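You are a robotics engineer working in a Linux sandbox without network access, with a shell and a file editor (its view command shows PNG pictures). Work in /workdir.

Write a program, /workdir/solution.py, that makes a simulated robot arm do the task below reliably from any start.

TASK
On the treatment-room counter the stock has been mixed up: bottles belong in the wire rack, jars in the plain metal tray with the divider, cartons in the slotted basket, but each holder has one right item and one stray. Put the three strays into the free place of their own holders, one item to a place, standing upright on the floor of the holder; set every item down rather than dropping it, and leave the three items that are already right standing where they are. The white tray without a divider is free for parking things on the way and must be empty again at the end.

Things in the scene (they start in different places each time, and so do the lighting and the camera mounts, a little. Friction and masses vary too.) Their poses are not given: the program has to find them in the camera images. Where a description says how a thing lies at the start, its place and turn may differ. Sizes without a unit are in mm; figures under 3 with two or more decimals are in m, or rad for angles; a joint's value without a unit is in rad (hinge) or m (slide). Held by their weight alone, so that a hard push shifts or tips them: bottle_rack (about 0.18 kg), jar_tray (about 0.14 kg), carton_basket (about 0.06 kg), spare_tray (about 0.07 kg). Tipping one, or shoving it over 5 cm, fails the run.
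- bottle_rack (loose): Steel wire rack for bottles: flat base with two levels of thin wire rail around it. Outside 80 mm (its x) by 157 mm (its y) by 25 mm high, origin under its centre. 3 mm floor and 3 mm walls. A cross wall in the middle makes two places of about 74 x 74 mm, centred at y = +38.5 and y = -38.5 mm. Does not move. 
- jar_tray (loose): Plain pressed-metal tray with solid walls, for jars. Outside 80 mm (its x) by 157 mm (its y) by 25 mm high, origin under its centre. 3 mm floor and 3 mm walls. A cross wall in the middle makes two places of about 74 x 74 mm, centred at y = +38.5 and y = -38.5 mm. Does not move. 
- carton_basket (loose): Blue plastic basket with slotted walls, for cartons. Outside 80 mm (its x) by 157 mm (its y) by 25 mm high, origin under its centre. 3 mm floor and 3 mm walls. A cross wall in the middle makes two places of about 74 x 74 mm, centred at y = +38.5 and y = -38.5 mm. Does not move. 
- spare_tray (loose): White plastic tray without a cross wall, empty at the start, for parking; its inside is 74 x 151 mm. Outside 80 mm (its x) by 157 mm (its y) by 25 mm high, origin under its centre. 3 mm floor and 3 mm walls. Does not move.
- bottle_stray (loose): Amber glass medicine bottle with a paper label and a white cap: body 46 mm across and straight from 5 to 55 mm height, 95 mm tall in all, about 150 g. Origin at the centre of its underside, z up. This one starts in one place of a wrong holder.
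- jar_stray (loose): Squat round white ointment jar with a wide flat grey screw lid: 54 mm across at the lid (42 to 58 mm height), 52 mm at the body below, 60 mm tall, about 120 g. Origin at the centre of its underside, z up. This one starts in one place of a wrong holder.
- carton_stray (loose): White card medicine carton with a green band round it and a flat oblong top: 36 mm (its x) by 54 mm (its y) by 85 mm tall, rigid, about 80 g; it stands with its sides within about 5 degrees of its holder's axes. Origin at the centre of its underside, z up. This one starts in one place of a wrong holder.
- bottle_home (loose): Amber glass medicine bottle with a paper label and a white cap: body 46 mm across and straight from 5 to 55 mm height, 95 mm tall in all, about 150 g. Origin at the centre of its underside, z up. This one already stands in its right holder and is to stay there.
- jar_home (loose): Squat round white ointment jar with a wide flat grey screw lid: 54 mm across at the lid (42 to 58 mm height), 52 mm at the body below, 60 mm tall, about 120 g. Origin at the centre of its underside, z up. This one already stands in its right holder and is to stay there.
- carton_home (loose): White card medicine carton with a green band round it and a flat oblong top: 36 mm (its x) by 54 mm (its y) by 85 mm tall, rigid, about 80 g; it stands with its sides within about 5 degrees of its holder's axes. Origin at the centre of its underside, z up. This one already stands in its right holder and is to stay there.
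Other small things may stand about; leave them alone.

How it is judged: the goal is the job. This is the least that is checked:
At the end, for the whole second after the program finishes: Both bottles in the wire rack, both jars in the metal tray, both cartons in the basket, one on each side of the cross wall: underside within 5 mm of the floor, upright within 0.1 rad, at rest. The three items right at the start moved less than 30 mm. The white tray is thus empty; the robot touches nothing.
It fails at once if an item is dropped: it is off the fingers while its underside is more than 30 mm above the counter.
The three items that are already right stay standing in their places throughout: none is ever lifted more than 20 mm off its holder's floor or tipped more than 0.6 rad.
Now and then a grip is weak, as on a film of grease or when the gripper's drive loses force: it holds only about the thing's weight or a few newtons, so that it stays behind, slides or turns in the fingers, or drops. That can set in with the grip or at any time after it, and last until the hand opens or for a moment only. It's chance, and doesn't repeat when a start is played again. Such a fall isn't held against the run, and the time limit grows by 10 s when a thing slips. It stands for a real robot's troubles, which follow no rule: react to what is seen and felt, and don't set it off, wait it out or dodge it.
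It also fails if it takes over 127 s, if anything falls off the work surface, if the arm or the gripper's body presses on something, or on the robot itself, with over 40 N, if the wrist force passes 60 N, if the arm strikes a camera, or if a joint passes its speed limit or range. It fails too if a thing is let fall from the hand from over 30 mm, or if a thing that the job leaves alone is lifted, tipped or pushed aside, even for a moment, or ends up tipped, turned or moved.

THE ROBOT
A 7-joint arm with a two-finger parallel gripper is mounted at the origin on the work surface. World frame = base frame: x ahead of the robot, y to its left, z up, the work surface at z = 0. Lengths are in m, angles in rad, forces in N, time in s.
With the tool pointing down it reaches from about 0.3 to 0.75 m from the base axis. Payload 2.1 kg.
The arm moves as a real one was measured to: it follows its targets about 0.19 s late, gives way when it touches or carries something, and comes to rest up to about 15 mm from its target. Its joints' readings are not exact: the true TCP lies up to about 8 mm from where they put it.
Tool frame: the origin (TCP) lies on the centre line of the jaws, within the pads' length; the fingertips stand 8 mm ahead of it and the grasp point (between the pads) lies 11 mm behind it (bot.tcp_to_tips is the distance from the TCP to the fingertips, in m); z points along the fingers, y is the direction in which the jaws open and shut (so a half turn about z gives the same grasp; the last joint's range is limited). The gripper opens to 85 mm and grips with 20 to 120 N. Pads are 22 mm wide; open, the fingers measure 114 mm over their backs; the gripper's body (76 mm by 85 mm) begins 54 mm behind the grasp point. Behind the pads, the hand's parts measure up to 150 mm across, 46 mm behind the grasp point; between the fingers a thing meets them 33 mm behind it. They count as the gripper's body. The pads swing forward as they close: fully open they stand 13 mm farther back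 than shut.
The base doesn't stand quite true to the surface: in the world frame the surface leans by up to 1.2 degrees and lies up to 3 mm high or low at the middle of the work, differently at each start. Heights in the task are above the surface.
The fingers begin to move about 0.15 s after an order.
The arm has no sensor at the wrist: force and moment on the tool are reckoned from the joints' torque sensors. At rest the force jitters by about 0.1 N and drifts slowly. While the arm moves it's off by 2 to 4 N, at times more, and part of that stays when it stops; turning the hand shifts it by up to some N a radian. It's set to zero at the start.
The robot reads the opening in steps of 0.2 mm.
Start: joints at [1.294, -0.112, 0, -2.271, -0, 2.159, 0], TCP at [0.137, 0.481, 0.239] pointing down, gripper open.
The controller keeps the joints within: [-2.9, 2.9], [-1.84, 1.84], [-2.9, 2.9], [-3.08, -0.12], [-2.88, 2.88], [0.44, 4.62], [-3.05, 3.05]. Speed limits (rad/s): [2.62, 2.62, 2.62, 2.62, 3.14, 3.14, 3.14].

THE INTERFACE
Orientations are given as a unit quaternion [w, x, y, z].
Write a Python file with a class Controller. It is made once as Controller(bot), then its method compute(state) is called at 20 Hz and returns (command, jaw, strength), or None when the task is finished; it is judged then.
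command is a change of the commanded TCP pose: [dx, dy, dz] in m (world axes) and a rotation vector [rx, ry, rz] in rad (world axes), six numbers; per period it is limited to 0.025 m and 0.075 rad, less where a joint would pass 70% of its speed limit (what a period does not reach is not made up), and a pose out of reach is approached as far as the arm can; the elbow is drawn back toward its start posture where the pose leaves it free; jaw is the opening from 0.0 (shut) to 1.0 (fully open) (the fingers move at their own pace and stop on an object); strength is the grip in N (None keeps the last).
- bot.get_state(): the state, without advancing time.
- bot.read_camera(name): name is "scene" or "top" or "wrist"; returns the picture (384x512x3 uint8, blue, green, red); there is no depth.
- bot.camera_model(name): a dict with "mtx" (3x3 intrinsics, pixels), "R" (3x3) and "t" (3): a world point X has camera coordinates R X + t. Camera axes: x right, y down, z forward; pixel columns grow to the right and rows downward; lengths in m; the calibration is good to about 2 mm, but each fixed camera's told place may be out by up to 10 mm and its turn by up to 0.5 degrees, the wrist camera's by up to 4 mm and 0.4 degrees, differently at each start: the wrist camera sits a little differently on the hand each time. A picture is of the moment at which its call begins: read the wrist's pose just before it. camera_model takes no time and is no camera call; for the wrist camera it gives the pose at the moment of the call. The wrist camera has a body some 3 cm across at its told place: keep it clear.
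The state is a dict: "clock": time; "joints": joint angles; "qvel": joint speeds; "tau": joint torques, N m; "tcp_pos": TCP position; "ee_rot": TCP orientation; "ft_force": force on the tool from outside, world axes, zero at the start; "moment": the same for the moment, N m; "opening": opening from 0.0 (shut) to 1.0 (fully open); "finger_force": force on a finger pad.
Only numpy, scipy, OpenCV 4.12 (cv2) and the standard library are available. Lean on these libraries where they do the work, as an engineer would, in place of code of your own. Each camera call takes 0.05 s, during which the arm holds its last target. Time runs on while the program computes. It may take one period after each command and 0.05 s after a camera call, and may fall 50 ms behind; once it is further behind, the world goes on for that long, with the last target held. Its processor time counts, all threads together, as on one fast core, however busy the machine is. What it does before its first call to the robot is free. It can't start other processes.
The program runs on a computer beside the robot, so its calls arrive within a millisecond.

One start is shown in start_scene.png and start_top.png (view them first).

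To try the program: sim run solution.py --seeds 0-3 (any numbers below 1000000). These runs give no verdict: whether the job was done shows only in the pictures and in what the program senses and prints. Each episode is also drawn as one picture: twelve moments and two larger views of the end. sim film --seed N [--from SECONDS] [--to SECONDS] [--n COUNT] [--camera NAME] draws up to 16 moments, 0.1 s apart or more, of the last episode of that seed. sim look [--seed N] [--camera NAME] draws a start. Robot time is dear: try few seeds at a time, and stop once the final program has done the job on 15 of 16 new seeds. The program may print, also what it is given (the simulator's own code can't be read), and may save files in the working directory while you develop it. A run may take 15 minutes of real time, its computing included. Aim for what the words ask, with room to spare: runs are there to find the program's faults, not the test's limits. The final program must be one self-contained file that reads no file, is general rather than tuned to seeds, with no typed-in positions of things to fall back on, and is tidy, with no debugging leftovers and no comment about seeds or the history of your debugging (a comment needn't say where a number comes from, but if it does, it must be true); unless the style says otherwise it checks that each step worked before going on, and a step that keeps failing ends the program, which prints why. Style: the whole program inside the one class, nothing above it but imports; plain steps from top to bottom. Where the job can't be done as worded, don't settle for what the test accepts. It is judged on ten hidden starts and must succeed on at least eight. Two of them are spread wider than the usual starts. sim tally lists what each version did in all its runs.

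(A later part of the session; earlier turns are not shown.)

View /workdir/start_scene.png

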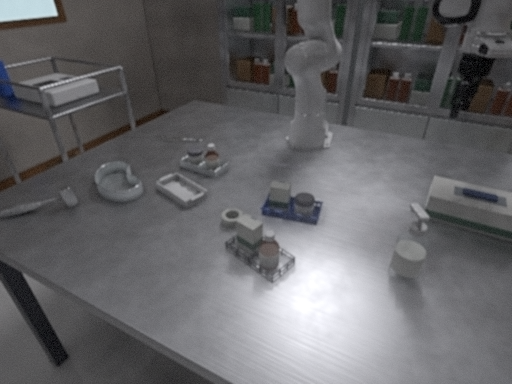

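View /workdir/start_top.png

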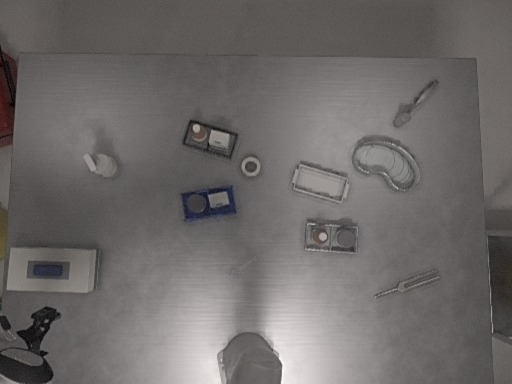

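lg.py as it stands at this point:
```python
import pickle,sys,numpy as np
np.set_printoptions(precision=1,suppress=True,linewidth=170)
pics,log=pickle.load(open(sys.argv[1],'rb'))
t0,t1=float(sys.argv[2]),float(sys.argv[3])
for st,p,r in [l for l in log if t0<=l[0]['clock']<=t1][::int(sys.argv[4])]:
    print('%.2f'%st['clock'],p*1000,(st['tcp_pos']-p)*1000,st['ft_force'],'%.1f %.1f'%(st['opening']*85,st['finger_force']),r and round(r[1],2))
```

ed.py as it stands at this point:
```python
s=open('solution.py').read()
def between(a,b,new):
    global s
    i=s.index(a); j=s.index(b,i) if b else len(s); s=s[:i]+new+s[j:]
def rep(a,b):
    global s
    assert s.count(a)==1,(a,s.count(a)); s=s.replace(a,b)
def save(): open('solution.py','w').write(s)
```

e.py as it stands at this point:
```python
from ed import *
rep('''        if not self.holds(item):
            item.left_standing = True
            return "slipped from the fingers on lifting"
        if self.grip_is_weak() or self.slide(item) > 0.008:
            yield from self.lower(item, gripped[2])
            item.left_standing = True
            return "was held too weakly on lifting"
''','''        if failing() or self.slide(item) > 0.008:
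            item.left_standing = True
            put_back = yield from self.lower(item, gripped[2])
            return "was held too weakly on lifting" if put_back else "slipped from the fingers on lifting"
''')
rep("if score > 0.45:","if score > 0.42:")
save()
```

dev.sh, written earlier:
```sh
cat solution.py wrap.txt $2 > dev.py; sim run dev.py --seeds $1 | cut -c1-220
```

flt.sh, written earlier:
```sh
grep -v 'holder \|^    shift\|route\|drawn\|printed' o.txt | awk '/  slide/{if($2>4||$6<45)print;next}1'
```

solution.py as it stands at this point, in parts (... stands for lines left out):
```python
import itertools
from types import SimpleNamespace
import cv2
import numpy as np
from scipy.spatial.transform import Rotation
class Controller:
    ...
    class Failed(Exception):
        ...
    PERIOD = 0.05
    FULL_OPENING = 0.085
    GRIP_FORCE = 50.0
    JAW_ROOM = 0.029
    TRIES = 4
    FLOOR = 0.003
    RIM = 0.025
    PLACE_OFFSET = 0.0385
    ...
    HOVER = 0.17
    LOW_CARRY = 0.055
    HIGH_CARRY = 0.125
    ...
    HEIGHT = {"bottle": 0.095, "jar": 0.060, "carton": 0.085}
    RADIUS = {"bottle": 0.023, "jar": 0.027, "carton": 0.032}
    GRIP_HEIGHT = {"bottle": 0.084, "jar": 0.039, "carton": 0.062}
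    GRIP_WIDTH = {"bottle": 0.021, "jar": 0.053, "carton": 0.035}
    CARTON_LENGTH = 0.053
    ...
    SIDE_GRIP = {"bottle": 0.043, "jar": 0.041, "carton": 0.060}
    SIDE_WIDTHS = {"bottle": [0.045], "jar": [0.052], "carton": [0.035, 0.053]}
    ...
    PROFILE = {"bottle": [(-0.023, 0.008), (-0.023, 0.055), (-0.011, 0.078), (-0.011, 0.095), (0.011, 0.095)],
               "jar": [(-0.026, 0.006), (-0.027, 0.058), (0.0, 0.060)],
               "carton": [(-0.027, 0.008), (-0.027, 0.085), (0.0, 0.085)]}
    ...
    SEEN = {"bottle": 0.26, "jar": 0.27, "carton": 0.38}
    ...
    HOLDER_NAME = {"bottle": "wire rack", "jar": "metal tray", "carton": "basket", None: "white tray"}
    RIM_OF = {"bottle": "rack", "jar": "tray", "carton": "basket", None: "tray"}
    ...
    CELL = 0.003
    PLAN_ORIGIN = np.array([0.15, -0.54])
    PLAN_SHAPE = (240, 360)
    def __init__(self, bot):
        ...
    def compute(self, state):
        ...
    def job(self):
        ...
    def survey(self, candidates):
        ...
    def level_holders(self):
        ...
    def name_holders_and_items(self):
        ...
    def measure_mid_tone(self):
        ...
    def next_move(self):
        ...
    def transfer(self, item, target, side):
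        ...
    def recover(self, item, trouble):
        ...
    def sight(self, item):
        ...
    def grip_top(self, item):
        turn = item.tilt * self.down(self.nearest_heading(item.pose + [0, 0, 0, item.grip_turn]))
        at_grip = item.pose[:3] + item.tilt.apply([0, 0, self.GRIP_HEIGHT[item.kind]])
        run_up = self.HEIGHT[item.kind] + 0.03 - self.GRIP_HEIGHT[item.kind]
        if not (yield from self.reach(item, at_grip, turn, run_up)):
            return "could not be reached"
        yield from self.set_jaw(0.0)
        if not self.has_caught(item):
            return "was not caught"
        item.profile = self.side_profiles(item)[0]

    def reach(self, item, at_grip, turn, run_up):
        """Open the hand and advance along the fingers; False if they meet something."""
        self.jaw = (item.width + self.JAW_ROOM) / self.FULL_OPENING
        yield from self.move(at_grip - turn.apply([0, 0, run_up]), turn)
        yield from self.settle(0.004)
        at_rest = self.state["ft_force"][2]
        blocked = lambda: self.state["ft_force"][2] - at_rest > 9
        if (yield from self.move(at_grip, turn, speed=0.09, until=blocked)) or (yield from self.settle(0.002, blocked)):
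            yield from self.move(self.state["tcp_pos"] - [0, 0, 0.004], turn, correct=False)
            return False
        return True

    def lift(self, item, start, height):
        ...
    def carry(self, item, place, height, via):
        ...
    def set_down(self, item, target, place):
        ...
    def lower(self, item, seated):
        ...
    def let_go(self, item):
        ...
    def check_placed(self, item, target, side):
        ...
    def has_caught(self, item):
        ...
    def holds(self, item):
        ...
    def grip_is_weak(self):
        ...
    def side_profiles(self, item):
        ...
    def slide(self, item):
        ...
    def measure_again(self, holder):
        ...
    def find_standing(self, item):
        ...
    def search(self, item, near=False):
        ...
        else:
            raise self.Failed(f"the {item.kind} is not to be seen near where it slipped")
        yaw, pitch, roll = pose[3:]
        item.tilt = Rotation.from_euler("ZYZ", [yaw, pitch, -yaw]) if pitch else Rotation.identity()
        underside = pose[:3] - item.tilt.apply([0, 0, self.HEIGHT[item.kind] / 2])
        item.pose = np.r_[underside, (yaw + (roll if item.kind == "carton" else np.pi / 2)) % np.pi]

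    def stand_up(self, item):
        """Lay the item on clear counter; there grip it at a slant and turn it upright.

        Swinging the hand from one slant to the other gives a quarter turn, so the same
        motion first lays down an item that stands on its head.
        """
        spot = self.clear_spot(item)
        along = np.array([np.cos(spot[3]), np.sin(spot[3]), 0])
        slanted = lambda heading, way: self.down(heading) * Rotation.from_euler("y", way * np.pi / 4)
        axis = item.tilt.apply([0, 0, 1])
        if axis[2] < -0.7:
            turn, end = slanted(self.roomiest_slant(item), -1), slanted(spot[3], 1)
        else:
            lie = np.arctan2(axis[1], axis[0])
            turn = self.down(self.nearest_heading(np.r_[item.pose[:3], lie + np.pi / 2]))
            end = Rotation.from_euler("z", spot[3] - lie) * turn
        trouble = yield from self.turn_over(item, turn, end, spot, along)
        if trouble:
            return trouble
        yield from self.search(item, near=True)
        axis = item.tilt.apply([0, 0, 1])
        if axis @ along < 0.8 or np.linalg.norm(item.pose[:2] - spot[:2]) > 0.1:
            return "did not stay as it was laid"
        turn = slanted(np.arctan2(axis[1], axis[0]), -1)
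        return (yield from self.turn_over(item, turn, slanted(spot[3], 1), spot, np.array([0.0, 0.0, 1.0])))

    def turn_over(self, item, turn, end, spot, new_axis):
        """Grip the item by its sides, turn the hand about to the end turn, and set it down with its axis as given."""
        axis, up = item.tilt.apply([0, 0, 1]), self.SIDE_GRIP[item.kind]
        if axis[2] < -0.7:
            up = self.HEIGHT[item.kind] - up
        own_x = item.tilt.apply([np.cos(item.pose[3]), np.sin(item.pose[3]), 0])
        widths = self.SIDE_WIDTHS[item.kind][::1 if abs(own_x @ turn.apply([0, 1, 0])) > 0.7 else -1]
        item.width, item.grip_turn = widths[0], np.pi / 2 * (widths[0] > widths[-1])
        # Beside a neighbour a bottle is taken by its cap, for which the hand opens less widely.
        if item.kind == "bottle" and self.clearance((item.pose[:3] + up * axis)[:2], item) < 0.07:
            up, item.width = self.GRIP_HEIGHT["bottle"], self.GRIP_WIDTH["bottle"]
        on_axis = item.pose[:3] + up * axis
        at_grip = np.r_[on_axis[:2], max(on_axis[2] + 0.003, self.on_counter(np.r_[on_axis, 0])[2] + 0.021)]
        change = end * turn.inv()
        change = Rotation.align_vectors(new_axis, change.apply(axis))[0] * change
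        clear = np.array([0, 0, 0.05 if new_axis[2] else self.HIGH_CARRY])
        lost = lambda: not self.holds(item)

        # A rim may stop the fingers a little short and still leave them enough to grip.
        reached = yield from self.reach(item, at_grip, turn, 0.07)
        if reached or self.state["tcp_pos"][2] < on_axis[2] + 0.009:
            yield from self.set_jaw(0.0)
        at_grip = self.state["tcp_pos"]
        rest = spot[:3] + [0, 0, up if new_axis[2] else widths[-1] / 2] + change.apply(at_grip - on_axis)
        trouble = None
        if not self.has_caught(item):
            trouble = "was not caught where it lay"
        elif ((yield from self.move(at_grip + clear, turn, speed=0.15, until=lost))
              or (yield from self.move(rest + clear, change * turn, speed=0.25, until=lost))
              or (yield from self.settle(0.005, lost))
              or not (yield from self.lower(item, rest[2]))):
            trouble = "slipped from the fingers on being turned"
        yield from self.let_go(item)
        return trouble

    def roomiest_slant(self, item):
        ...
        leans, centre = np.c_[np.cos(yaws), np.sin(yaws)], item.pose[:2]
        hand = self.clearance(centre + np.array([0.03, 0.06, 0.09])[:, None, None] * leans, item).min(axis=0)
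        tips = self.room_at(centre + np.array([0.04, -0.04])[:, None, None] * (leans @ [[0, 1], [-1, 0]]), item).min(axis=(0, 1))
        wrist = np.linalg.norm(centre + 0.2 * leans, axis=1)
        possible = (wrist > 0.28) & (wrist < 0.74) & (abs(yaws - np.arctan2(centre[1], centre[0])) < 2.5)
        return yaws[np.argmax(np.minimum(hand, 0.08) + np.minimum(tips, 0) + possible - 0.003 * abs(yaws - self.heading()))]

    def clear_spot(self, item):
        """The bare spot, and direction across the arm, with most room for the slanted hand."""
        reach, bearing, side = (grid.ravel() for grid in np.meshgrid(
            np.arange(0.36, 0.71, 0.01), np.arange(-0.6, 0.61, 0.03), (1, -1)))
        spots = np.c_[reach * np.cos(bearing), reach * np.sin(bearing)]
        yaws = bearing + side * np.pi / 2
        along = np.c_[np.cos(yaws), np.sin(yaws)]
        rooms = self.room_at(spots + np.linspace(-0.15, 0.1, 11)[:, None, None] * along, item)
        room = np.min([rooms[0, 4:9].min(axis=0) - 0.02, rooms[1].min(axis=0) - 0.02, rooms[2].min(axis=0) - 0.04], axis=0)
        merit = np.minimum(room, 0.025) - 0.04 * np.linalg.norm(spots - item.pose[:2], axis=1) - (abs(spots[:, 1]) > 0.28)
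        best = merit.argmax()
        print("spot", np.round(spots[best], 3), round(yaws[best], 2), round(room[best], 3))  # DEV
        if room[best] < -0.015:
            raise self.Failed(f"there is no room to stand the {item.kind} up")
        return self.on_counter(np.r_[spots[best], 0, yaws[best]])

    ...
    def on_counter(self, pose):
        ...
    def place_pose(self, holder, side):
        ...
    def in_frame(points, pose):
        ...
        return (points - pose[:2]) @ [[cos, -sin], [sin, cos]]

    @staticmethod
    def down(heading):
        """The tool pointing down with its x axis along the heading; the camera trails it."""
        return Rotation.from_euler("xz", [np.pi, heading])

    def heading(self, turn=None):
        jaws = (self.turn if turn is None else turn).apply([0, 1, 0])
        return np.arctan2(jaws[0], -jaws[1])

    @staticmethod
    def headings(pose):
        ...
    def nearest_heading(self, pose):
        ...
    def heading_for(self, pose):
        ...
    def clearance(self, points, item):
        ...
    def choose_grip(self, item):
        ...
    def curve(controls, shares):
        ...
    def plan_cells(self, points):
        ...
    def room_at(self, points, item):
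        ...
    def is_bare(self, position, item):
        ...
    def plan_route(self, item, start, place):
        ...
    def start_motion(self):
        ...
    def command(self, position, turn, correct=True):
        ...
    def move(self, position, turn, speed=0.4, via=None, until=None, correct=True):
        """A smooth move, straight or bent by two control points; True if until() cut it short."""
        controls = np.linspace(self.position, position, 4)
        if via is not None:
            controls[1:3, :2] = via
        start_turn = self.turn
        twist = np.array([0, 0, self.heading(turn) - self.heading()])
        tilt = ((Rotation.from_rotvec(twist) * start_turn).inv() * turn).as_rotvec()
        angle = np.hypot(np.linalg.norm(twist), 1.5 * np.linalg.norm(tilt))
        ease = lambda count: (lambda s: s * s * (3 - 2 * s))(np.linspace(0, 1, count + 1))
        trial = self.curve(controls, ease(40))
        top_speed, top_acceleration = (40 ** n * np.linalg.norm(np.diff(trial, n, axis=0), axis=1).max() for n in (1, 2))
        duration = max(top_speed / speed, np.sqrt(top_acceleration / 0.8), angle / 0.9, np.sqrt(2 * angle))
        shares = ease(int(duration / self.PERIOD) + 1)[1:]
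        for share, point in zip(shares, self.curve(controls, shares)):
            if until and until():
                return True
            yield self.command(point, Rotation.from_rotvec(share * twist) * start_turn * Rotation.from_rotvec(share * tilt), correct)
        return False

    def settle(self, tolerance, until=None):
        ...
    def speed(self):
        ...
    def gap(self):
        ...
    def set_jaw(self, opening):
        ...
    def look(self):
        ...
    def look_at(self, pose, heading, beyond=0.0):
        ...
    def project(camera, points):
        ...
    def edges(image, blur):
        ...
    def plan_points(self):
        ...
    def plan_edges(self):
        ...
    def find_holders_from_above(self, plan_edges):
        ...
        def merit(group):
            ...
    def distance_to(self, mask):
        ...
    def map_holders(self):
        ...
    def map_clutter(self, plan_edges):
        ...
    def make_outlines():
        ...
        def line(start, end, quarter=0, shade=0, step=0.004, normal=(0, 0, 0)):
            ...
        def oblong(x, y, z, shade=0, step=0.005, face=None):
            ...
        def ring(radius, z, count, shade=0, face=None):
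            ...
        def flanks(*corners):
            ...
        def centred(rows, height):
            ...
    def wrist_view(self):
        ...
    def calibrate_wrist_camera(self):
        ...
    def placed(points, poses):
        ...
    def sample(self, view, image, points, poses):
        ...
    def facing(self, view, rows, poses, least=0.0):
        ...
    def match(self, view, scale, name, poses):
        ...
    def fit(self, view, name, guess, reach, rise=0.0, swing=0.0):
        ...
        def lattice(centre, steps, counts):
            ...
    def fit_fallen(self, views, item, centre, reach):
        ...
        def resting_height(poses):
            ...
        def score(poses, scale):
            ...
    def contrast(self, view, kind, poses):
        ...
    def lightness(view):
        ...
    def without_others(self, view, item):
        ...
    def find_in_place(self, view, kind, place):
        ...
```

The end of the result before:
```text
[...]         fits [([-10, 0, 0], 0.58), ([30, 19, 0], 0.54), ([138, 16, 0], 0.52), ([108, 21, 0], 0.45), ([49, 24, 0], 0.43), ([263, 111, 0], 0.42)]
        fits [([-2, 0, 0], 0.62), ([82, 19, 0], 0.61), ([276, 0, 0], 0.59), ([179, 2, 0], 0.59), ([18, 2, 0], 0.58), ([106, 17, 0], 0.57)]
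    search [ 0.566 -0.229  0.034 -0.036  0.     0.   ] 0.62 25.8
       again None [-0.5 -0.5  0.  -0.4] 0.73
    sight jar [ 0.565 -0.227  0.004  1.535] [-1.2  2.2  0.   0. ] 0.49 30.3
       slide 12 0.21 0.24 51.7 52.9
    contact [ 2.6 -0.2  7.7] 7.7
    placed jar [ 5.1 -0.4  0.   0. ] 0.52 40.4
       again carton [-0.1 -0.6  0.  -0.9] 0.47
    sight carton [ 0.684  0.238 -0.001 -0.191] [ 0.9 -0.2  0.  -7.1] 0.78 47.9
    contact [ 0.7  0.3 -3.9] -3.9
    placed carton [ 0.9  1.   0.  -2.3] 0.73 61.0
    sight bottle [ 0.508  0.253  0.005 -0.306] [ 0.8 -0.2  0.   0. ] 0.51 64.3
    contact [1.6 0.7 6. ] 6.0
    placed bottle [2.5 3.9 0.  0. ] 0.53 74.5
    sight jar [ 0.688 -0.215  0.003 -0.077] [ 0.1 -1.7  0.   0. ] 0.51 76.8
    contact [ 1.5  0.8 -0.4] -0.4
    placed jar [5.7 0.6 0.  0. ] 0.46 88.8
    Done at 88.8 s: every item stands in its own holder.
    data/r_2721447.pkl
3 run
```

```bash
cd /workdir; sim film --seed 30 --from 47 --to 90 --n 16 --camera wrist; python3 lg.py data/r_2723333.pkl 56 68 4; python3 lg.py data/r_2723333.pkl 79 88 4
```

```text
picture: /workdir/pics/part_3_30.png
56.03 [ 645.  -283.6  189.1] [ 5.2 -2.5  5. ] [ 1.5 -0.6 -1.2] 85.0 0.0 1.0
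56.23 [ 642.3 -282.   187.4] [ 4.6 -3.   4.4] [ 1.7 -0.1 -0.1] 85.0 0.0 1.0
56.43 [ 639.6 -280.4  185.7] [ 4.4 -3.6  3.3] [-0.1  1.2  1.1] 85.0 0.0 1.0
56.63 [ 637.  -278.8  184.1] [ 4.5 -3.6  2.7] [ 1.6  0.2 -0.7] 85.0 0.0 1.0
56.83 [ 634.5 -277.3  182.5] [ 4.5 -3.3  2.6] [1.5 0.2 0.7] 85.0 0.0 1.0
57.03 [ 632.3 -275.9  181.1] [ 4.1 -3.   2.7] [ 0.7 -0.4  1.4] 85.0 0.0 1.0
57.23 [ 630.3 -274.7  179.8] [ 3.5 -2.6  2.5] [ 2.6 -1.3 -0.1] 85.0 0.0 1.0
57.43 [ 628.7 -273.7  178.8] [ 2.9 -2.2  2.1] [ 3.3 -1.6 -0.8] 85.0 0.0 1.0
57.63 [ 627.5 -273.   178.1] [ 2.1 -1.7  1.6] [ 4.9 -0.1 -0.6] 85.0 0.0 1.0
57.83 [ 626.7 -272.6  177.6] [ 1.  -1.6  1.1] [ 2.  -0.7  0.1] 85.0 0.0 1.0
58.03 [ 626.6 -272.5  177.5] [-0.3 -1.5  0.6] [ 2.9 -1.8  0.8] 85.0 0.0 1.0
58.67 [ 626.6 -271.8  177.7] [-0.   1.1 -0.2] [ 2.3 -1.7 -1.3] 85.0 0.0 1.0
58.87 [ 626.8 -267.2  179.1] [ 0.1 -2.7 -1.6] [ 1.7 -2.8 -0.6] 85.0 0.0 1.0
59.07 [ 627.1 -259.7  181.5] [ 0.6 -6.7 -3.1] [ 0.8 -2.  -2.3] 85.0 0.0 1.0
59.27 [ 627.5 -250.9  184.2] [ 1.  -9.1 -3.2] [ 0.4 -3.5 -1.4] 85.0 0.0 1.0
59.47 [ 627.8 -242.6  186.8] [ 1.2 -8.4 -2.4] [ 0.5 -3.3 -0.7] 85.0 0.0 1.0
59.67 [ 628.1 -236.3  188.7] [ 1.9 -3.8 -1.7] [-0.2 -3.5 -1. ] 85.0 0.0 1.0
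59.87 [ 628.2 -233.8  189.5] [ 1.8  0.9 -0.7] [-0.9 -2.1 -0.8] 85.0 0.0 1.0
60.07 [ 628.5 -233.9  189.2] [0.2 2.3 0.8] [-0.2 -2.  -1.5] 85.0 0.0 0.59
60.32 [ 634.5 -234.2  183.4] [-6.8  2.8  7. ] [ 2.5 -1.1 -0.3] 79.6 0.0 0.59
60.52 [ 646.1 -234.8  172. ] [-22.    6.7  16.9] [ 1.9 -1.5 -0.2] 51.6 0.0 0.59
60.72 [ 660.6 -235.6  157.9] [-33.6   9.2  27.6] [-2.9 -2.9  0.7] 50.0 0.0 0.59
60.92 [ 675.1 -236.4  143.8] [-45.5  10.1  23.6] [ 2.6 -2.8  3. ] 50.0 0.0 0.59
61.12 [ 686.7 -237.   132.4] [-74.   10.9 -16.6] [-0.9 -1.7  1.3] 50.0 0.0 0.59
61.32 [ 692.7 -237.3  126.6] [-59.8   3.9 -15. ] [ 1.9 -1.5 -4.6] 50.0 0.0 0.59
61.52 [ 693.  -237.3  126.3] [-46.3  12.2  45.8] [-0.  -0.5 -2.4] 50.0 0.0 0.59
61.72 [ 693.  -237.3  126.3] [-44.   14.4  61.2] [-0.  -1.2  1.1] 50.0 0.0 0.59
61.92 [ 693.  -237.3  126.3] [-49.3  10.4  40.7] [-1.2 -3.1  2.9] 50.0 0.0 0.59
62.12 [ 693.  -237.3  126.3] [-58.1  10.4   4.2] [-0.8 -3.4 -0.7] 50.0 0.0 0.59
62.32 [ 693.  -237.3  126.3] [-63.5  14.1 -18.6] [ 0.3 -2.5 -0.8] 50.0 0.0 0.59
62.52 [ 693.  -237.3  126.3] [-64.   16.8 -16.5] [ 0.3 -1.2 -2.5] 50.0 0.0 0.59
62.72 [ 693.  -237.3  126.3] [-62.6  18.1  -9.3] [ 0.3 -2.1 -3.9] 50.0 0.0 0.59
62.92 [ 693.  -237.3  126.3] [-62.5  18.8  -6.7] [ 0.9 -2.5 -3.2] 50.0 0.0 0.59
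63.12 [ 693.  -237.3  126.3] [-63.1  19.1  -6.5] [-0.4 -1.4 -1.9] 50.0 0.0 0.59
63.32 [ 693.  -237.3  126.3] [-63.6  19.2  -6.4] [ 2.1 -2.2 -1.9] 50.0 0.0 0.59
63.52 [ 690.5 -237.2  122.2] [-61.3  19.2  -2.2] [ 2.6 -2.5 -2. ] 50.0 0.0 0.59
63.72 [ 682.4 -236.7  108.8] [-55.5  18.7   6.9] [2.8 0.  2.5] 50.0 0.0 0.59
63.92 [ 674.3 -236.3   95.4] [-49.8  16.7   1. ] [0.2 0.5 1.2] 50.0 0.0 0.59
64.12 [ 670.9 -236.    90.8] [-47.2  12.  -20.2] [ 0.4 -2.2 10. ] 50.0 5.5 0.59
64.32 [ 655.9 -232.1   83.1] [-31.5   2.9 -17.9] [ 1.2 -0.9  9.3] 50.0 2.5 0.59
64.52 [ 634.6 -226.7   72.2] [ -6.5  -4.3 -25.7] [-5.5 -3.5 10.7] 50.0 5.2 0.59
64.72 [ 623.7 -223.9   66.7] [  7.1  -3.  -19.6] [ 3.6 -2.4 10.4] 50.0 5.0 0.59
64.92 [ 623.7 -223.9   66.7] [-17.1  -0.3 -20.9] [ 4.6 -2.2 13.4] 50.0 8.4 0.59
65.12 [ 624.2 -224.    67.4] [-30.3   1.1 -21.7] [ 4.6 -2.8 14.4] 50.0 8.6 0.59
65.32 [ 633.4 -224.4   82.5] [-41.1   2.5 -36.4] [ 2.9 -5.1  9.4] 50.0 5.9 0.59
65.52 [ 648.3 -225.3  107.2] [-53.9   9.2 -60.5] [-1.3 -3.8 -2.4] 50.0 0.0 0.59
65.72 [ 661.4 -226.   128.7] [-66.4  13.3 -82.2] [ 3.  -0.6 10.7] 50.0 3.5 0.59
65.92 [ 665.2 -226.2  135.2] [-50.3   7.7 -77.2] [ 2.   0.1 -2.1] 50.0 0.0 0.59
66.12 [ 665.2 -226.2  139.1] [-37.8   2.2 -62.3] [-2.4 -1.3 -1.4] 50.0 0.0 0.59
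66.32 [ 665.2 -226.2  146.7] [-31.4  -1.8 -64.7] [-1.  -2.9 -0.6] 50.0 0.0 0.59
66.52 [ 665.2 -226.2  156.1] [-17.   -3.2 -74.1] [-2.2 -2.  -1.2] 50.0 0.0 0.59
66.72 [ 665.2 -226.2  165.5] [ 10.3  -5.6 -72.7] [-2.1 -0.6 -2.6] 50.0 0.0 0.59
66.92 [ 665.2 -226.2  173.1] [ 37.1 -11.1 -69.7] [-1.3 -0.6 -1.8] 50.0 0.0 0.59
67.12 [ 665.2 -226.2  177. ] [ 55.6 -17.5 -65.3] [-0.6 -2.  -2.7] 50.0 0.0 0.59
67.32 [ 660.7 -227.6  183.1] [ 67.3 -18.9 -64.5] [-0.9 -2.6 -3. ] 50.0 0.0 1.0
67.52 [ 644.6 -232.8  204. ] [ 85.4 -14.1 -79. ] [-0.9 -2.5 -2.4] 70.1 0.0 1.0
67.72 [ 624.5 -239.2  230.3] [106.7  -6.1 -89.7] [ 1.  -3.  -3.1] 85.0 0.0 1.0
67.92 [ 608.4 -244.4  251.2] [123.1   1.2 -82.5] [ 0.3 -2.8 -2.4] 85.0 0.0 1.0
79.04 [ 543.4 -221.8  196.3] [136.3 -55.1  48.2] [ 1.6 -0.2  1.4] 85.0 0.0 0.59
79.86 [ 557.6 -220.   182. ] [121.8 -56.4  57.3] [0.5 0.6 1. ] 79.6 0.0 0.59
80.06 [ 582.7 -216.8  156.5] [111.3 -53.8  56.1] [-2.1  0.3  1.4] 51.6 0.0 0.59
80.26 [ 609.1 -213.5  129.9] [110.1 -40.8  20.1] [ 0.9 -0.7  2.5] 50.0 0.0 0.59
80.46 [ 626.9 -211.3  111.9] [112.4 -22.  -30.7] [1.8 1.7 1.1] 50.0 0.0 0.59
80.66 [ 629.6 -210.9  109.1] [121.6  -6.2 -77.3] [ 0.1  2.6 -0.9] 50.0 0.0 0.59
80.86 [ 629.6 -210.9  109.1] [127.1  -0.1 -96. ] [0.8 1.1 2.3] 50.0 0.0 0.59
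81.06 [ 629.6 -210.9  109.1] [130.8   0.7 -95.7] [-2.5  2.7  0.9] 50.0 0.0 0.59
81.26 [ 629.6 -210.9  109.1] [129.8  -6.9 -78.4] [ 1.2  2.1 -2.2] 50.0 0.0 0.59
81.46 [ 629.6 -210.9  109.1] [117.8 -23.8 -27.7] [-0.5  0.6 -0.7] 50.0 0.0 0.59
81.66 [ 629.6 -210.9  109.1] [104.8 -35.7  17.2] [ 0.4  0.3 -1.5] 50.0 0.0 0.59
81.86 [ 629.6 -210.9  109.1] [ 99.2 -36.2  28. ] [ 0.5  1.7 -2.1] 50.0 0.0 0.59
82.06 [ 629.6 -210.9  109.1] [ 97.7 -34.4  22.6] [ 2.2 -0.3  0.4] 50.0 0.0 0.59
82.26 [ 629.6 -210.9  109.1] [ 96.3 -31.5  14.5] [-1.8 -1.   1.5] 50.0 0.0 0.59
82.46 [ 629.6 -210.9  109.1] [ 95.5 -29.8   9.9] [1.8 0.6 2.9] 50.0 0.0 0.59
82.66 [ 629.6 -210.9  107.8] [ 96.8 -30.9  11.1] [-0.1  2.2  0.6] 50.0 0.0 0.59
82.86 [ 629.6 -210.9   98.2] [ 99.3 -32.9  21. ] [-0.3  1.8  1.8] 50.0 0.0 0.59
83.06 [ 629.6 -210.9   82.8] [101.2 -34.1  32.5] [-0.5 -0.6  0.8] 50.0 0.0 0.59
83.26 [ 629.6 -210.9   65.5] [102.3 -34.9  39.4] [0.2 1.3 0.3] 50.0 0.0 0.59
83.46 [ 629.6 -210.9   50.1] [102.8 -35.3  39.9] [-0.4  1.   4. ] 50.0 0.0 0.59
83.66 [ 629.6 -210.9   40.5] [103.1 -35.4  34.9] [0.9 0.6 2.2] 50.0 0.0 0.59
83.86 [ 629.6 -210.9   39.1] [103.2 -35.6  26.3] [0.4 2.4 0.7] 50.0 0.0 0.59
84.06 [ 629.6 -210.9   39.1] [103.4 -35.7  24. ] [0.1 1.7 2.7] 50.0 0.0 0.59
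84.26 [ 629.6 -210.9   39.1] [103.8 -35.9  23.4] [-0.4  1.2  1.5] 50.0 0.0 0.59
84.46 [ 629.6 -210.9   39.1] [103.8 -36.3  14.9] [-0.8  2.2  0.5] 50.0 0.0 0.59
84.66 [ 629.6 -210.9   39.1] [103.4 -35.9   1.2] [-0.3  1.4  1.9] 50.0 0.0 0.59
84.86 [ 629.6 -210.9   39.1] [103.4 -34.9  -6.4] [ 3.   0.1 -0.6] 50.0 0.0 0.59
85.06 [ 629.6 -210.9   39.1] [104.  -34.1  -7. ] [ 0.4 -1.   0.9] 50.0 0.0 0.59
85.26 [ 629.6 -210.9   39.1] [104.3 -33.7  -7. ] [-0.5 -0.5  1.2] 50.0 0.0 0.59
85.46 [ 629.6 -210.9   39.1] [104.4 -33.4  -7.1] [ 0.3 -1.1  1. ] 50.0 0.0 0.59
85.66 [ 629.6 -210.9   39.1] [104.5 -33.5  -6.7] [ 0.8 -1.   0.6] 50.0 0.0 0.59
85.86 [ 629.6 -210.9   39.1] [105.  -34.5  -4.6] [-0.2  0.8 -2.5] 50.0 0.0 0.0
86.06 [ 629.6 -210.9   39.1] [106.3 -32.9  -2.6] [ 0.9 -0.5 -1.2] 36.9 0.0 0.0
86.26 [ 629.6 -210.9   39.1] [106.6 -32.4  -2.5] [ 0.  -1.5 -0.2] 7.0 0.0 0.0
86.46 [ 629.6 -210.9   39.1] [106.6 -32.2  -2.5] [ 0.3 -1.   0.1] 0.0 0.0 0.59
86.66 [ 629.6 -210.9   39.1] [106.6 -32.2  -2.5] [ 0.3 -1.   0.3] 6.0 0.0 0.59
86.86 [ 629.6 -210.9   39.1] [106.6 -32.2  -2.5] [ 0.  -0.9  0.6] 35.5 0.0 0.59
87.06 [ 629.6 -210.9   39.1] [106.6 -32.2  -2.5] [-0.3 -1.   0.2] 50.0 0.0 0.59
87.26 [ 629.6 -210.9   53.5] [106.6 -32.3 -16.8] [ 0.2 -0.1 -0.4] 50.0 0.0 0.59
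87.46 [ 629.6 -210.9   87.8] [108.8 -34.2 -43.7] [-0.8  0.7 -3.2] 50.0 0.0 0.59
87.66 [ 629.6 -210.9  128.8] [109.7 -35.1 -54.4] [ 0.5  1.8 -3.4] 50.0 0.0 0.59
87.86 [ 629.6 -210.9  163.1] [105.  -34.3 -39.8] [ 1.   0.3 -1.9] 50.0 0.0 0.59
```

```bash
cd /workdir; cat > kin.py <<'E'
import pickle,glob,numpy as np
from scipy.spatial.transform import Rotation as R
a=[0,0,0,.0825,-.0825,0,.088];d=[.333,0,.316,0,.384,0,0];al=np.array([0,-1,1,1,-1,1,1])*np.pi/2
def fk(q):
    T=np.eye(4);o=[]
    for k in range(7):
        A=np.eye(4);A[:3,:3]=R.from_euler('x',al[k]).as_matrix();A[0,3]=a[k]
        Bm=np.eye(4);Bm[:3,:3]=R.from_euler('z',q[k]).as_matrix();Bm[2,3]=d[k];T=T@A@Bm;o.append(T)
    return o
def est(p,turn):
    z=turn.apply([0,0,1]); v=p-0.263*z-[0,0,.333]; al=v@z
    return np.hypot(al,np.linalg.norm(v-al*z)-.088)
for f in sorted(glob.glob('data/r_2[67]*.pkl')):
    pics,log=pickle.load(open(f,'rb')); rows=[]
    for st,p,r in log[::4]:
        o=fk(st['joints']); rows.append((np.linalg.norm(o[4][:3,3]-[0,0,.333]),est(st['tcp_pos'],R.from_quat(st['ee_rot'],scalar_first=True)),st['joints'][3],st['clock']))
    rows=np.array(rows); print(f,np.round(np.linalg.inv(o[6])@np.r_[st['tcp_pos'],1],3),np.round(rows[rows[:,2].argmax()],3),np.round(abs(rows[:,0]-rows[:,1]).max(),3))
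E
OMP_NUM_THREADS=1 python3 kin.py
```

```text
data/r_2607446.pkl [-0.     0.     0.272  1.   ] [ 0.719  0.715 -0.505 54.325] 0.006
data/r_2617608.pkl [0.    0.    0.272 1.   ] [ 0.65   0.648 -1.357 51.325] 0.004
data/r_2647584.pkl [-0.    -0.     0.272  1.   ] [ 0.605  0.604 -1.614  8.292] 0.025
data/r_2657963.pkl [0.    0.    0.272 1.   ] [ 0.621  0.619 -1.529  8.15 ] 0.025
data/r_2672502.pkl [ 0.    -0.     0.272  1.   ] [ 0.657  0.655 -1.309 81.925] 0.004
data/r_2673051.pkl [-0.    -0.     0.272  1.   ] [ 0.719  0.714 -0.528 70.517] 0.007
data/r_2673588.pkl [-0.    -0.     0.272  1.   ] [ 0.626  0.624 -1.499  4.525] 0.024
data/r_2674538.pkl [ 0.    -0.     0.272  1.   ] [ 0.647  0.645 -1.376 27.508] 0.023
data/r_2683080.pkl [ 0.    -0.     0.272  1.   ] [ 0.598  0.596 -1.652 75.367] 0.005
data/r_2688198.pkl [-0.     0.     0.272  1.   ] [  0.626   0.624  -1.501 108.375] 0.023
data/r_2688384.pkl [-0.     0.     0.272  1.   ] [  0.626   0.624  -1.501 108.375] 0.023
data/r_2721447.pkl [ 0.    -0.     0.272  1.   ] [ 0.648  0.646 -1.368 48.1  ] 0.004
data/r_2723333.pkl [-0.     0.     0.272  1.   ] [ 0.708  0.706 -0.11  67.717] 0.005
data/r_2725664.pkl [-0.    -0.     0.272  1.   ] [  0.649   0.648  -1.36  119.467] 0.025
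```

```bash
cd /workdir; python3 lg.py data/r_2607446.pkl 53 55.5 8;python3 lg.py data/r_2673051.pkl 69 72 8; cat > e.py <<'E'
from ed import *
between('''    def stand_up(self, item):''','''    def turn_over(''','''    def stand_up(self, item):
        """Grip the lying item at a slant and swing the hand to the opposite slant, which turns it upright."""
        if not self.lies_free(item):
            trouble = yield from self.lay_down(item)
            if trouble:
                return trouble
        spot = self.lying_spot(item)
        return (yield from self.turn_over(item, self.slanted(spot[3], -1), self.slanted(spot[3], 1), spot, upright=True))

    def lay_down(self, item):
        """Lay the item flat on clear counter; one that stands on its head gets its first quarter turn."""
        spot, axis = self.clear_spot(item), item.tilt.apply([0, 0, 1])
        if axis[2] < -0.7:
            turn, end = self.slanted(self.roomiest_slant(item), -1), self.slanted(spot[3], 1)
        else:
            lie = self.lying_spot(item)
            turn = self.down(self.nearest_heading(lie + [0, 0, 0, np.pi / 2]))
            end = Rotation.from_euler("z", spot[3] - lie[3]) * turn
        trouble = yield from self.turn_over(item, turn, end, spot, upright=False)
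        if trouble:
            return trouble
        yield from self.search(item, near=True)
        along = item.tilt.apply([0, 0, 1])[:2] @ [np.cos(spot[3]), np.sin(spot[3])]
        if along < 0.8 or np.linalg.norm(item.pose[:2] - spot[:2]) > 0.1:
            return "did not stay as it was laid"

    def lying_spot(self, item):
        """The pose on the counter under a lying item's grip, with the direction from its foot to its top."""
        axis = item.tilt.apply([0, 0, 1])
        return self.on_counter(np.r_[item.pose[:3] + self.SIDE_GRIP[item.kind] * axis, np.arctan2(axis[1], axis[0])])

    def lies_free(self, item):
        """True if the item lies flat and across the arm, with room for the slanted hand."""
        spot = self.lying_spot(item)
        return (abs(item.tilt.apply([0, 0, 1])[2]) < 0.1 and 0.35 < np.linalg.norm(spot[:2]) < 0.66
                and abs(np.sin(spot[3] - np.arctan2(spot[1], spot[0]))) > 0.8 and abs(spot[1]) < 0.28
                and self.room_to_slant(spot[None, :2], spot[3:], item)[0] > -0.01)

''')
rep('''    def turn_over(self, item, turn, end, spot, new_axis):
        """Grip the item by its sides, turn the hand about to the end turn, and set it down with its axis as given."""
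''','''    def turn_over(self, item, turn, end, spot, upright):
        """Grip the item by its sides, bring the hand near the end turn, and set it down upright or along the spot."""
        new_axis = [0, 0, 1] if upright else [np.cos(spot[3]), np.sin(spot[3]), 0]
''')
rep("0.05 if new_axis[2] else","0.05 if upright else")
rep("up if new_axis[2] else","up if upright else")
between('''    def clear_spot(self, item):''','''        merit = np.minimum(room, 0.025)''','''    def room_to_slant(self, spots, yaws, item):
        """The room to spare at each spot for standing the item up, if it lay there in that direction."""
        line = spots + np.linspace(-0.15, 0.1, 11)[:, None, None] * np.c_[np.cos(yaws), np.sin(yaws)]
        to_holder, to_clutter, to_item = self.room_at(line, item)
        return np.vstack([to_holder[4:9] - 0.02, to_clutter - 0.02, to_item - 0.04]).min(axis=0)

    def clear_spot(self, item):
        """The bare spot, and direction across the arm, with most room for the slanted hand."""
        reach, bearing, side = (grid.ravel() for grid in np.meshgrid(
            np.arange(0.36, 0.685, 0.01), np.arange(-0.6, 0.61, 0.03), (1, -1)))
        spots = np.c_[reach * np.cos(bearing), reach * np.sin(bearing)]
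        yaws = bearing + side * np.pi / 2
        room = self.room_to_slant(spots, yaws, item)
''')
rep('''    def heading(self, turn=None):''','''    def slanted(self, heading, way):
        return self.down(heading) * Rotation.from_euler("y", way * np.pi / 4)

    @staticmethod
    def within_reach(position, turn):
        """False where the elbow would be nearly straight, from where the arm can't always draw back."""
        fingers = turn.apply([0, 0, 1])
        from_shoulder = position - 0.272 * fingers - [0, 0, 0.333]
        along = from_shoulder @ fingers
        return np.hypot(along, np.linalg.norm(from_shoulder - along * fingers) - 0.088) < 0.703

    def heading(self, turn=None):''')
rep('''        controls = np.linspace(self.position, position, 4)
''','''        while not self.within_reach(position, turn):
            position = position * [0.997, 0.997, 1]
        controls = np.linspace(self.position, position, 4)
''')
rep('''        turn = item.tilt * self.down(self.nearest_heading(item.pose + [0, 0, 0, item.grip_turn]))
        at_grip = item.pose[:3] + item.tilt.apply([0, 0, self.GRIP_HEIGHT[item.kind]])
        run_up = self.HEIGHT[item.kind] + 0.03 - self.GRIP_HEIGHT[item.kind]
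''','''        """Grip from above; the hand leans with a leaning item as far as the arm reaches."""
        at_grip = item.pose[:3] + item.tilt.apply([0, 0, self.GRIP_HEIGHT[item.kind]])
        run_up = self.HEIGHT[item.kind] + 0.03 - self.GRIP_HEIGHT[item.kind]
        for share in np.linspace(1, 0, 11):
            turn = item.tilt ** share * self.down(self.nearest_heading(item.pose + [0, 0, 0, item.grip_turn]))
            if self.within_reach(at_grip - turn.apply([0, 0, run_up]), turn):
                break
''')
rep('''        self.jaw = (item.width + self.JAW_ROOM) / self.FULL_OPENING
        yield from self.move(at_grip - turn''','''        if not self.within_reach(at_grip, turn):
            raise self.Failed(f"the {item.kind} is out of reach")
        self.jaw = (item.width + self.JAW_ROOM) / self.FULL_OPENING
        yield from self.move(at_grip - turn''')
save()
E
python3 e.py; python3 -c "
import scipy;print(scipy.__version__)
from scipy.spatial.transform import Rotation as R
print((R.identity()**0.5).as_quat(),(R.from_euler('x',.5)**0.0).as_quat())"; bash dev.sh 30,36,37 i2.txt > o.txt; bash flt.sh | grep -v 'cells\|fits'
```

```text
53.02 [702.   -8.9 141. ] [-17.9  -0.6  -6. ] [-3.6 -2.5 -1.8] 63.9 0.0 0.75
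53.42 [702.6 -14.3 125.6] [-5.   1.7 10.5] [-1.7 -1.  -1.1] 63.9 0.0 0.75
53.83 [703.1 -19.2 111.3] [-21.2   1.    3.1] [-4.2 -4.9 -0.4] 63.9 0.0 0.75
54.23 [703.6 -23.4  99.2] [-22.2   3.7   2.9] [-6.6 -0.4  0.1] 63.9 0.0 0.75
54.62 [704.  -26.5  90.4] [ 7.9 -0.9 -6.4] [-9.7 -1.   0.7] 63.9 0.0 0.75
55.02 [704.1 -28.1  85.8] [ 8.  -1.7 -6.5] [-6.2 -0.4 -1. ] 63.9 0.0 0.75
55.42 [704.2 -28.2  85.4] [-5.8 -1.4 -5.4] [-6.6 -1.2 -1.4] 63.9 0.0 0.75
69.02 [ 646.3 -215.9  170.4] [-0.6  2.7  8.3] [-0.7 -0.8  0.8] 74.0 0.0 0.87
69.42 [ 646.5 -216.1  153.1] [-3.8 -2.2 11.8] [-4.   1.6  1.4] 74.0 0.0 0.87
69.82 [ 646.7 -216.2  134.7] [-6.2  0.7 12.7] [ 1.  -0.5  3.7] 74.0 0.0 0.87
70.22 [ 647.  -216.4  116.6] [ 1.3  0.3 -2.2] [-1.6  0.5 -1.2] 74.0 0.0 0.87
70.62 [ 647.2 -216.6  100.6] [ 1.  -4.5  9.5] [0.4 0.5 2.1] 74.0 0.0 0.87
71.02 [ 647.3 -216.7   88.3] [ 7.5 -6.4 -5.8] [-1.3  1.2  2.2] 74.0 0.0 0.87
71.42 [ 647.4 -216.7   81.3] [ 3.1  2.  -4.6] [ 1.   1.6 -1.1] 74.0 0.0 0.87
71.82 [ 647.4 -216.7   80.4] [-7.5  5.5 -5.8] [ 1.1  1.2 -0.2] 74.0 0.0 0.87
1.16.1
[0. 0. 0. 1.] [0. 0. 0. 1.]
seed 30: ran (94.57 s, 7.12 s of it while the program computed)
  peaks (forces smoothed over 0.04 s; joint_speed as a share of its limit): {'wrist_N': 9.95, 'joint_speed': 0.41}
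    margin [4.18 4.76] [('carton', 0.65), ('jar', 0.69), ('jar', 0.42), ('bottle', 0.62), ('bottle', 0.44), ('carton', 0.74)]
    mid 142.14351
    sight jar [ 0.424  0.229  0.004 -0.251] [-0.6 -1.4  0.   0. ] 0.57 16.2
       slide 0 0.68 0.68 52.5 24.0
       slide 6 0.29 0.32 52.5 24.8
    contact [2.  1.3 6. ] 6.0
    placed jar [2.4 3.6 0.  0. ] 0.46 26.2
    sight carton [ 0.623 -0.216  0.011  0.022] [ 2.2 -2.   0.   3.4] 0.68 28.6
    INJECT carton 34.9 0.055
    36.7 s: the carton slipped from the fingers on the way.
    search [0.557 0.11  0.041 3.08  0.    0.   ] 0.64 43.0
       again carton [ 0.8 -0.1  0.  -8.4] 0.5
    sight carton [ 5.560e-01  1.130e-01 -1.000e-03  3.077e+00] [-1.   2.6  0.  -3.3] 0.55 47.2
    contact [-0.1  0.1 -3.1] -3.1
    placed carton [ 0.3 -2.9  0.  -1.2] 0.6 57.6
    sight bottle [ 0.487 -0.218  0.01   0.119] [-0.9 -1.3  0.   0. ] 0.55 59.8
    64.9 s: the bottle was held too weakly on lifting.
    standing [ 0.487 -0.219  0.01   3.261] 0.55
    sight bottle [ 0.488 -0.219  0.01   3.261] [ 0.2 -0.3  0.   0. ] 0.52 65.5
    contact [ 1.  -0.2  4.5] 4.5
    placed bottle [1.4 0.8 0.  0. ] 0.52 75.5
       again None [ 0.2 -0.7  0.  -4.2] 0.71
    sight jar [0.649 0.249 0.005 0.359] [ 1.  -0.5  0.   0. ] 0.45 79.1
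       slide 25 0.21 0.34 51.9 52.9
    contact [ 1.1  0.5 -0.2] -0.2
    placed jar [-1.2 -5.3  0.   0. ] 0.51 93.2
    Done at 93.2 s: every item stands in its own holder.
    data/r_2746952.pkl
seed 36: ran (128.58 s, 6.28 s of it while the program computed)
  peaks (forces smoothed over 0.04 s; joint_speed as a share of its limit): {'wrist_N': 9.12, 'joint_speed': 0.46}
    margin [3.98 4.72] [('bottle', 0.46), ('carton', 0.82), ('jar', 0.54), ('bottle', 0.51), ('carton', 0.54), ('jar', 0.65)]
    mid 95.84308
    sight jar [ 0.539 -0.208  0.012  0.281] [-2.6  1.4  0.   0. ] 0.58 14.9
    contact [ 1.  -0.3  4.7] 4.7
    placed jar [ 2.2 -2.5  0.   0. ] 0.47 26.4
    sight carton [ 0.434  0.108  0.007 -0.088] [-1.8 -0.9  0.  -2.9] 0.83 28.6
    34.4 s: the carton was held too weakly on lifting.
    standing [ 0.435  0.108  0.007 -0.096] 0.82
    sight carton [ 0.435  0.108  0.007 -0.09 ] [ 0.1 -0.1  0.   5.9] 0.79 35.1
    contact [ 0.8  0.9 -2.1] -2.1
    placed carton [-0.2  3.4  0.   9.7] 0.82 47.1
    sight bottle [ 0.557  0.164  0.008 -0.045] [1.2 2.8 0.  0. ] 0.59 49.3
    INJECT bottle 54.6 0.125
    55.7 s: the bottle slipped from the fingers on lowering.
    search [0.281 0.111 0.031 3.187 1.571 0.   ] 0.81 61.4
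    spot [0.675 0.081] 1.69 0.029
    search [0.68  0.085 0.025 1.694 1.571 0.   ] 0.78 76.8
    standing [0.688 0.077 0.007 3.264] 0.56
       again bottle [-0.4 -3.9  0.   7.4] 0.67
    sight bottle [0.687 0.077 0.007 3.264] [-0.6 -0.1  0.   0. ] 0.52 97.9
    contact [1.4 0.1 6.3] 6.3
    placed bottle [4.6 3.2 0.  0. ] 0.54 109.8
       again jar [ 0.2 -0.1  0.   2.5] 0.73
    sight jar [ 0.366 -0.241  0.011 -0.105] [-1.6 -0.6  0.   0. ] 0.46 115.3
    data/r_2749927.pkl
    contact [ 0.4 -0.6  2. ] 2.0
    placed jar [4.6 2.4 0.  0. ] 0.39 127.2
    Done at 127.2 s: every item stands in its own holder.
    data/r_2750289.pkl
seed 37: ran (116.77 s, 5.72 s of it while the program computed)
  peaks (forces smoothed over 0.04 s; joint_speed as a share of its limit): {'wrist_N': 8.02, 'joint_speed': 0.55}
    margin [4.27 5.06] [('carton', 0.82), ('jar', 0.51), ('bottle', 0.59), ('carton', 0.8), ('jar', 0.56), ('bottle', 0.57)]
    mid 121.09505
    sight jar [ 0.555  0.224  0.002 -0.292] [ 1.  -0.1  0.   0. ] 0.6 15.7
    contact [1.1 0.1 3.5] 3.5
    placed jar [ 3.  -0.4  0.   0. ] 0.58 26.4
    sight carton [ 0.359 -0.249  0.01   0.082] [ 1.2 -0.2  0.   1.8] 0.6 30.1
    contact [-0.3  0.3  2.8] 2.8
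    placed carton [  0.3  -0.5   0.  -10.9] 0.62 42.3
    sight bottle [ 0.576 -0.336  0.011  0.149] [-0.8  0.3  0.   0. ] 0.5 45.6
    INJECT bottle 50.6 0.055
    52.2 s: the bottle slipped from the fingers on the way.
    search [ 0.415 -0.159  0.026  1.795  1.571  0.   ] 0.76 56.9
    spot [ 0.379 -0.093] -1.81 0.025
    search [ 0.378 -0.105  0.023  4.467  1.571  0.   ] 0.77 72.1
    standing [ 0.38  -0.105  0.004 -0.245] 0.55
       again bottle [-1.1  0.3  0.   5.7] 0.73
    sight bottle [ 0.379 -0.105  0.004 -0.245] [-1.3  0.1  0.   0. ] 0.56 91.9
    contact [ 1.5 -0.5  0.8] 0.8
    placed bottle [ 2.3 -0.9  0.   0. ] 0.58 101.4
    sight jar [0.659 0.042 0.005 0.026] [-0.5  1.4  0.   0. ] 0.53 103.6
    contact [ 1.5 -0.3  4.8] 4.8
    placed jar [1.2 0.3 0.  0. ] 0.54 115.4
    Done at 115.4 s: every item stands in its own holder.
    data/r_2747927.pkl
3 run
```

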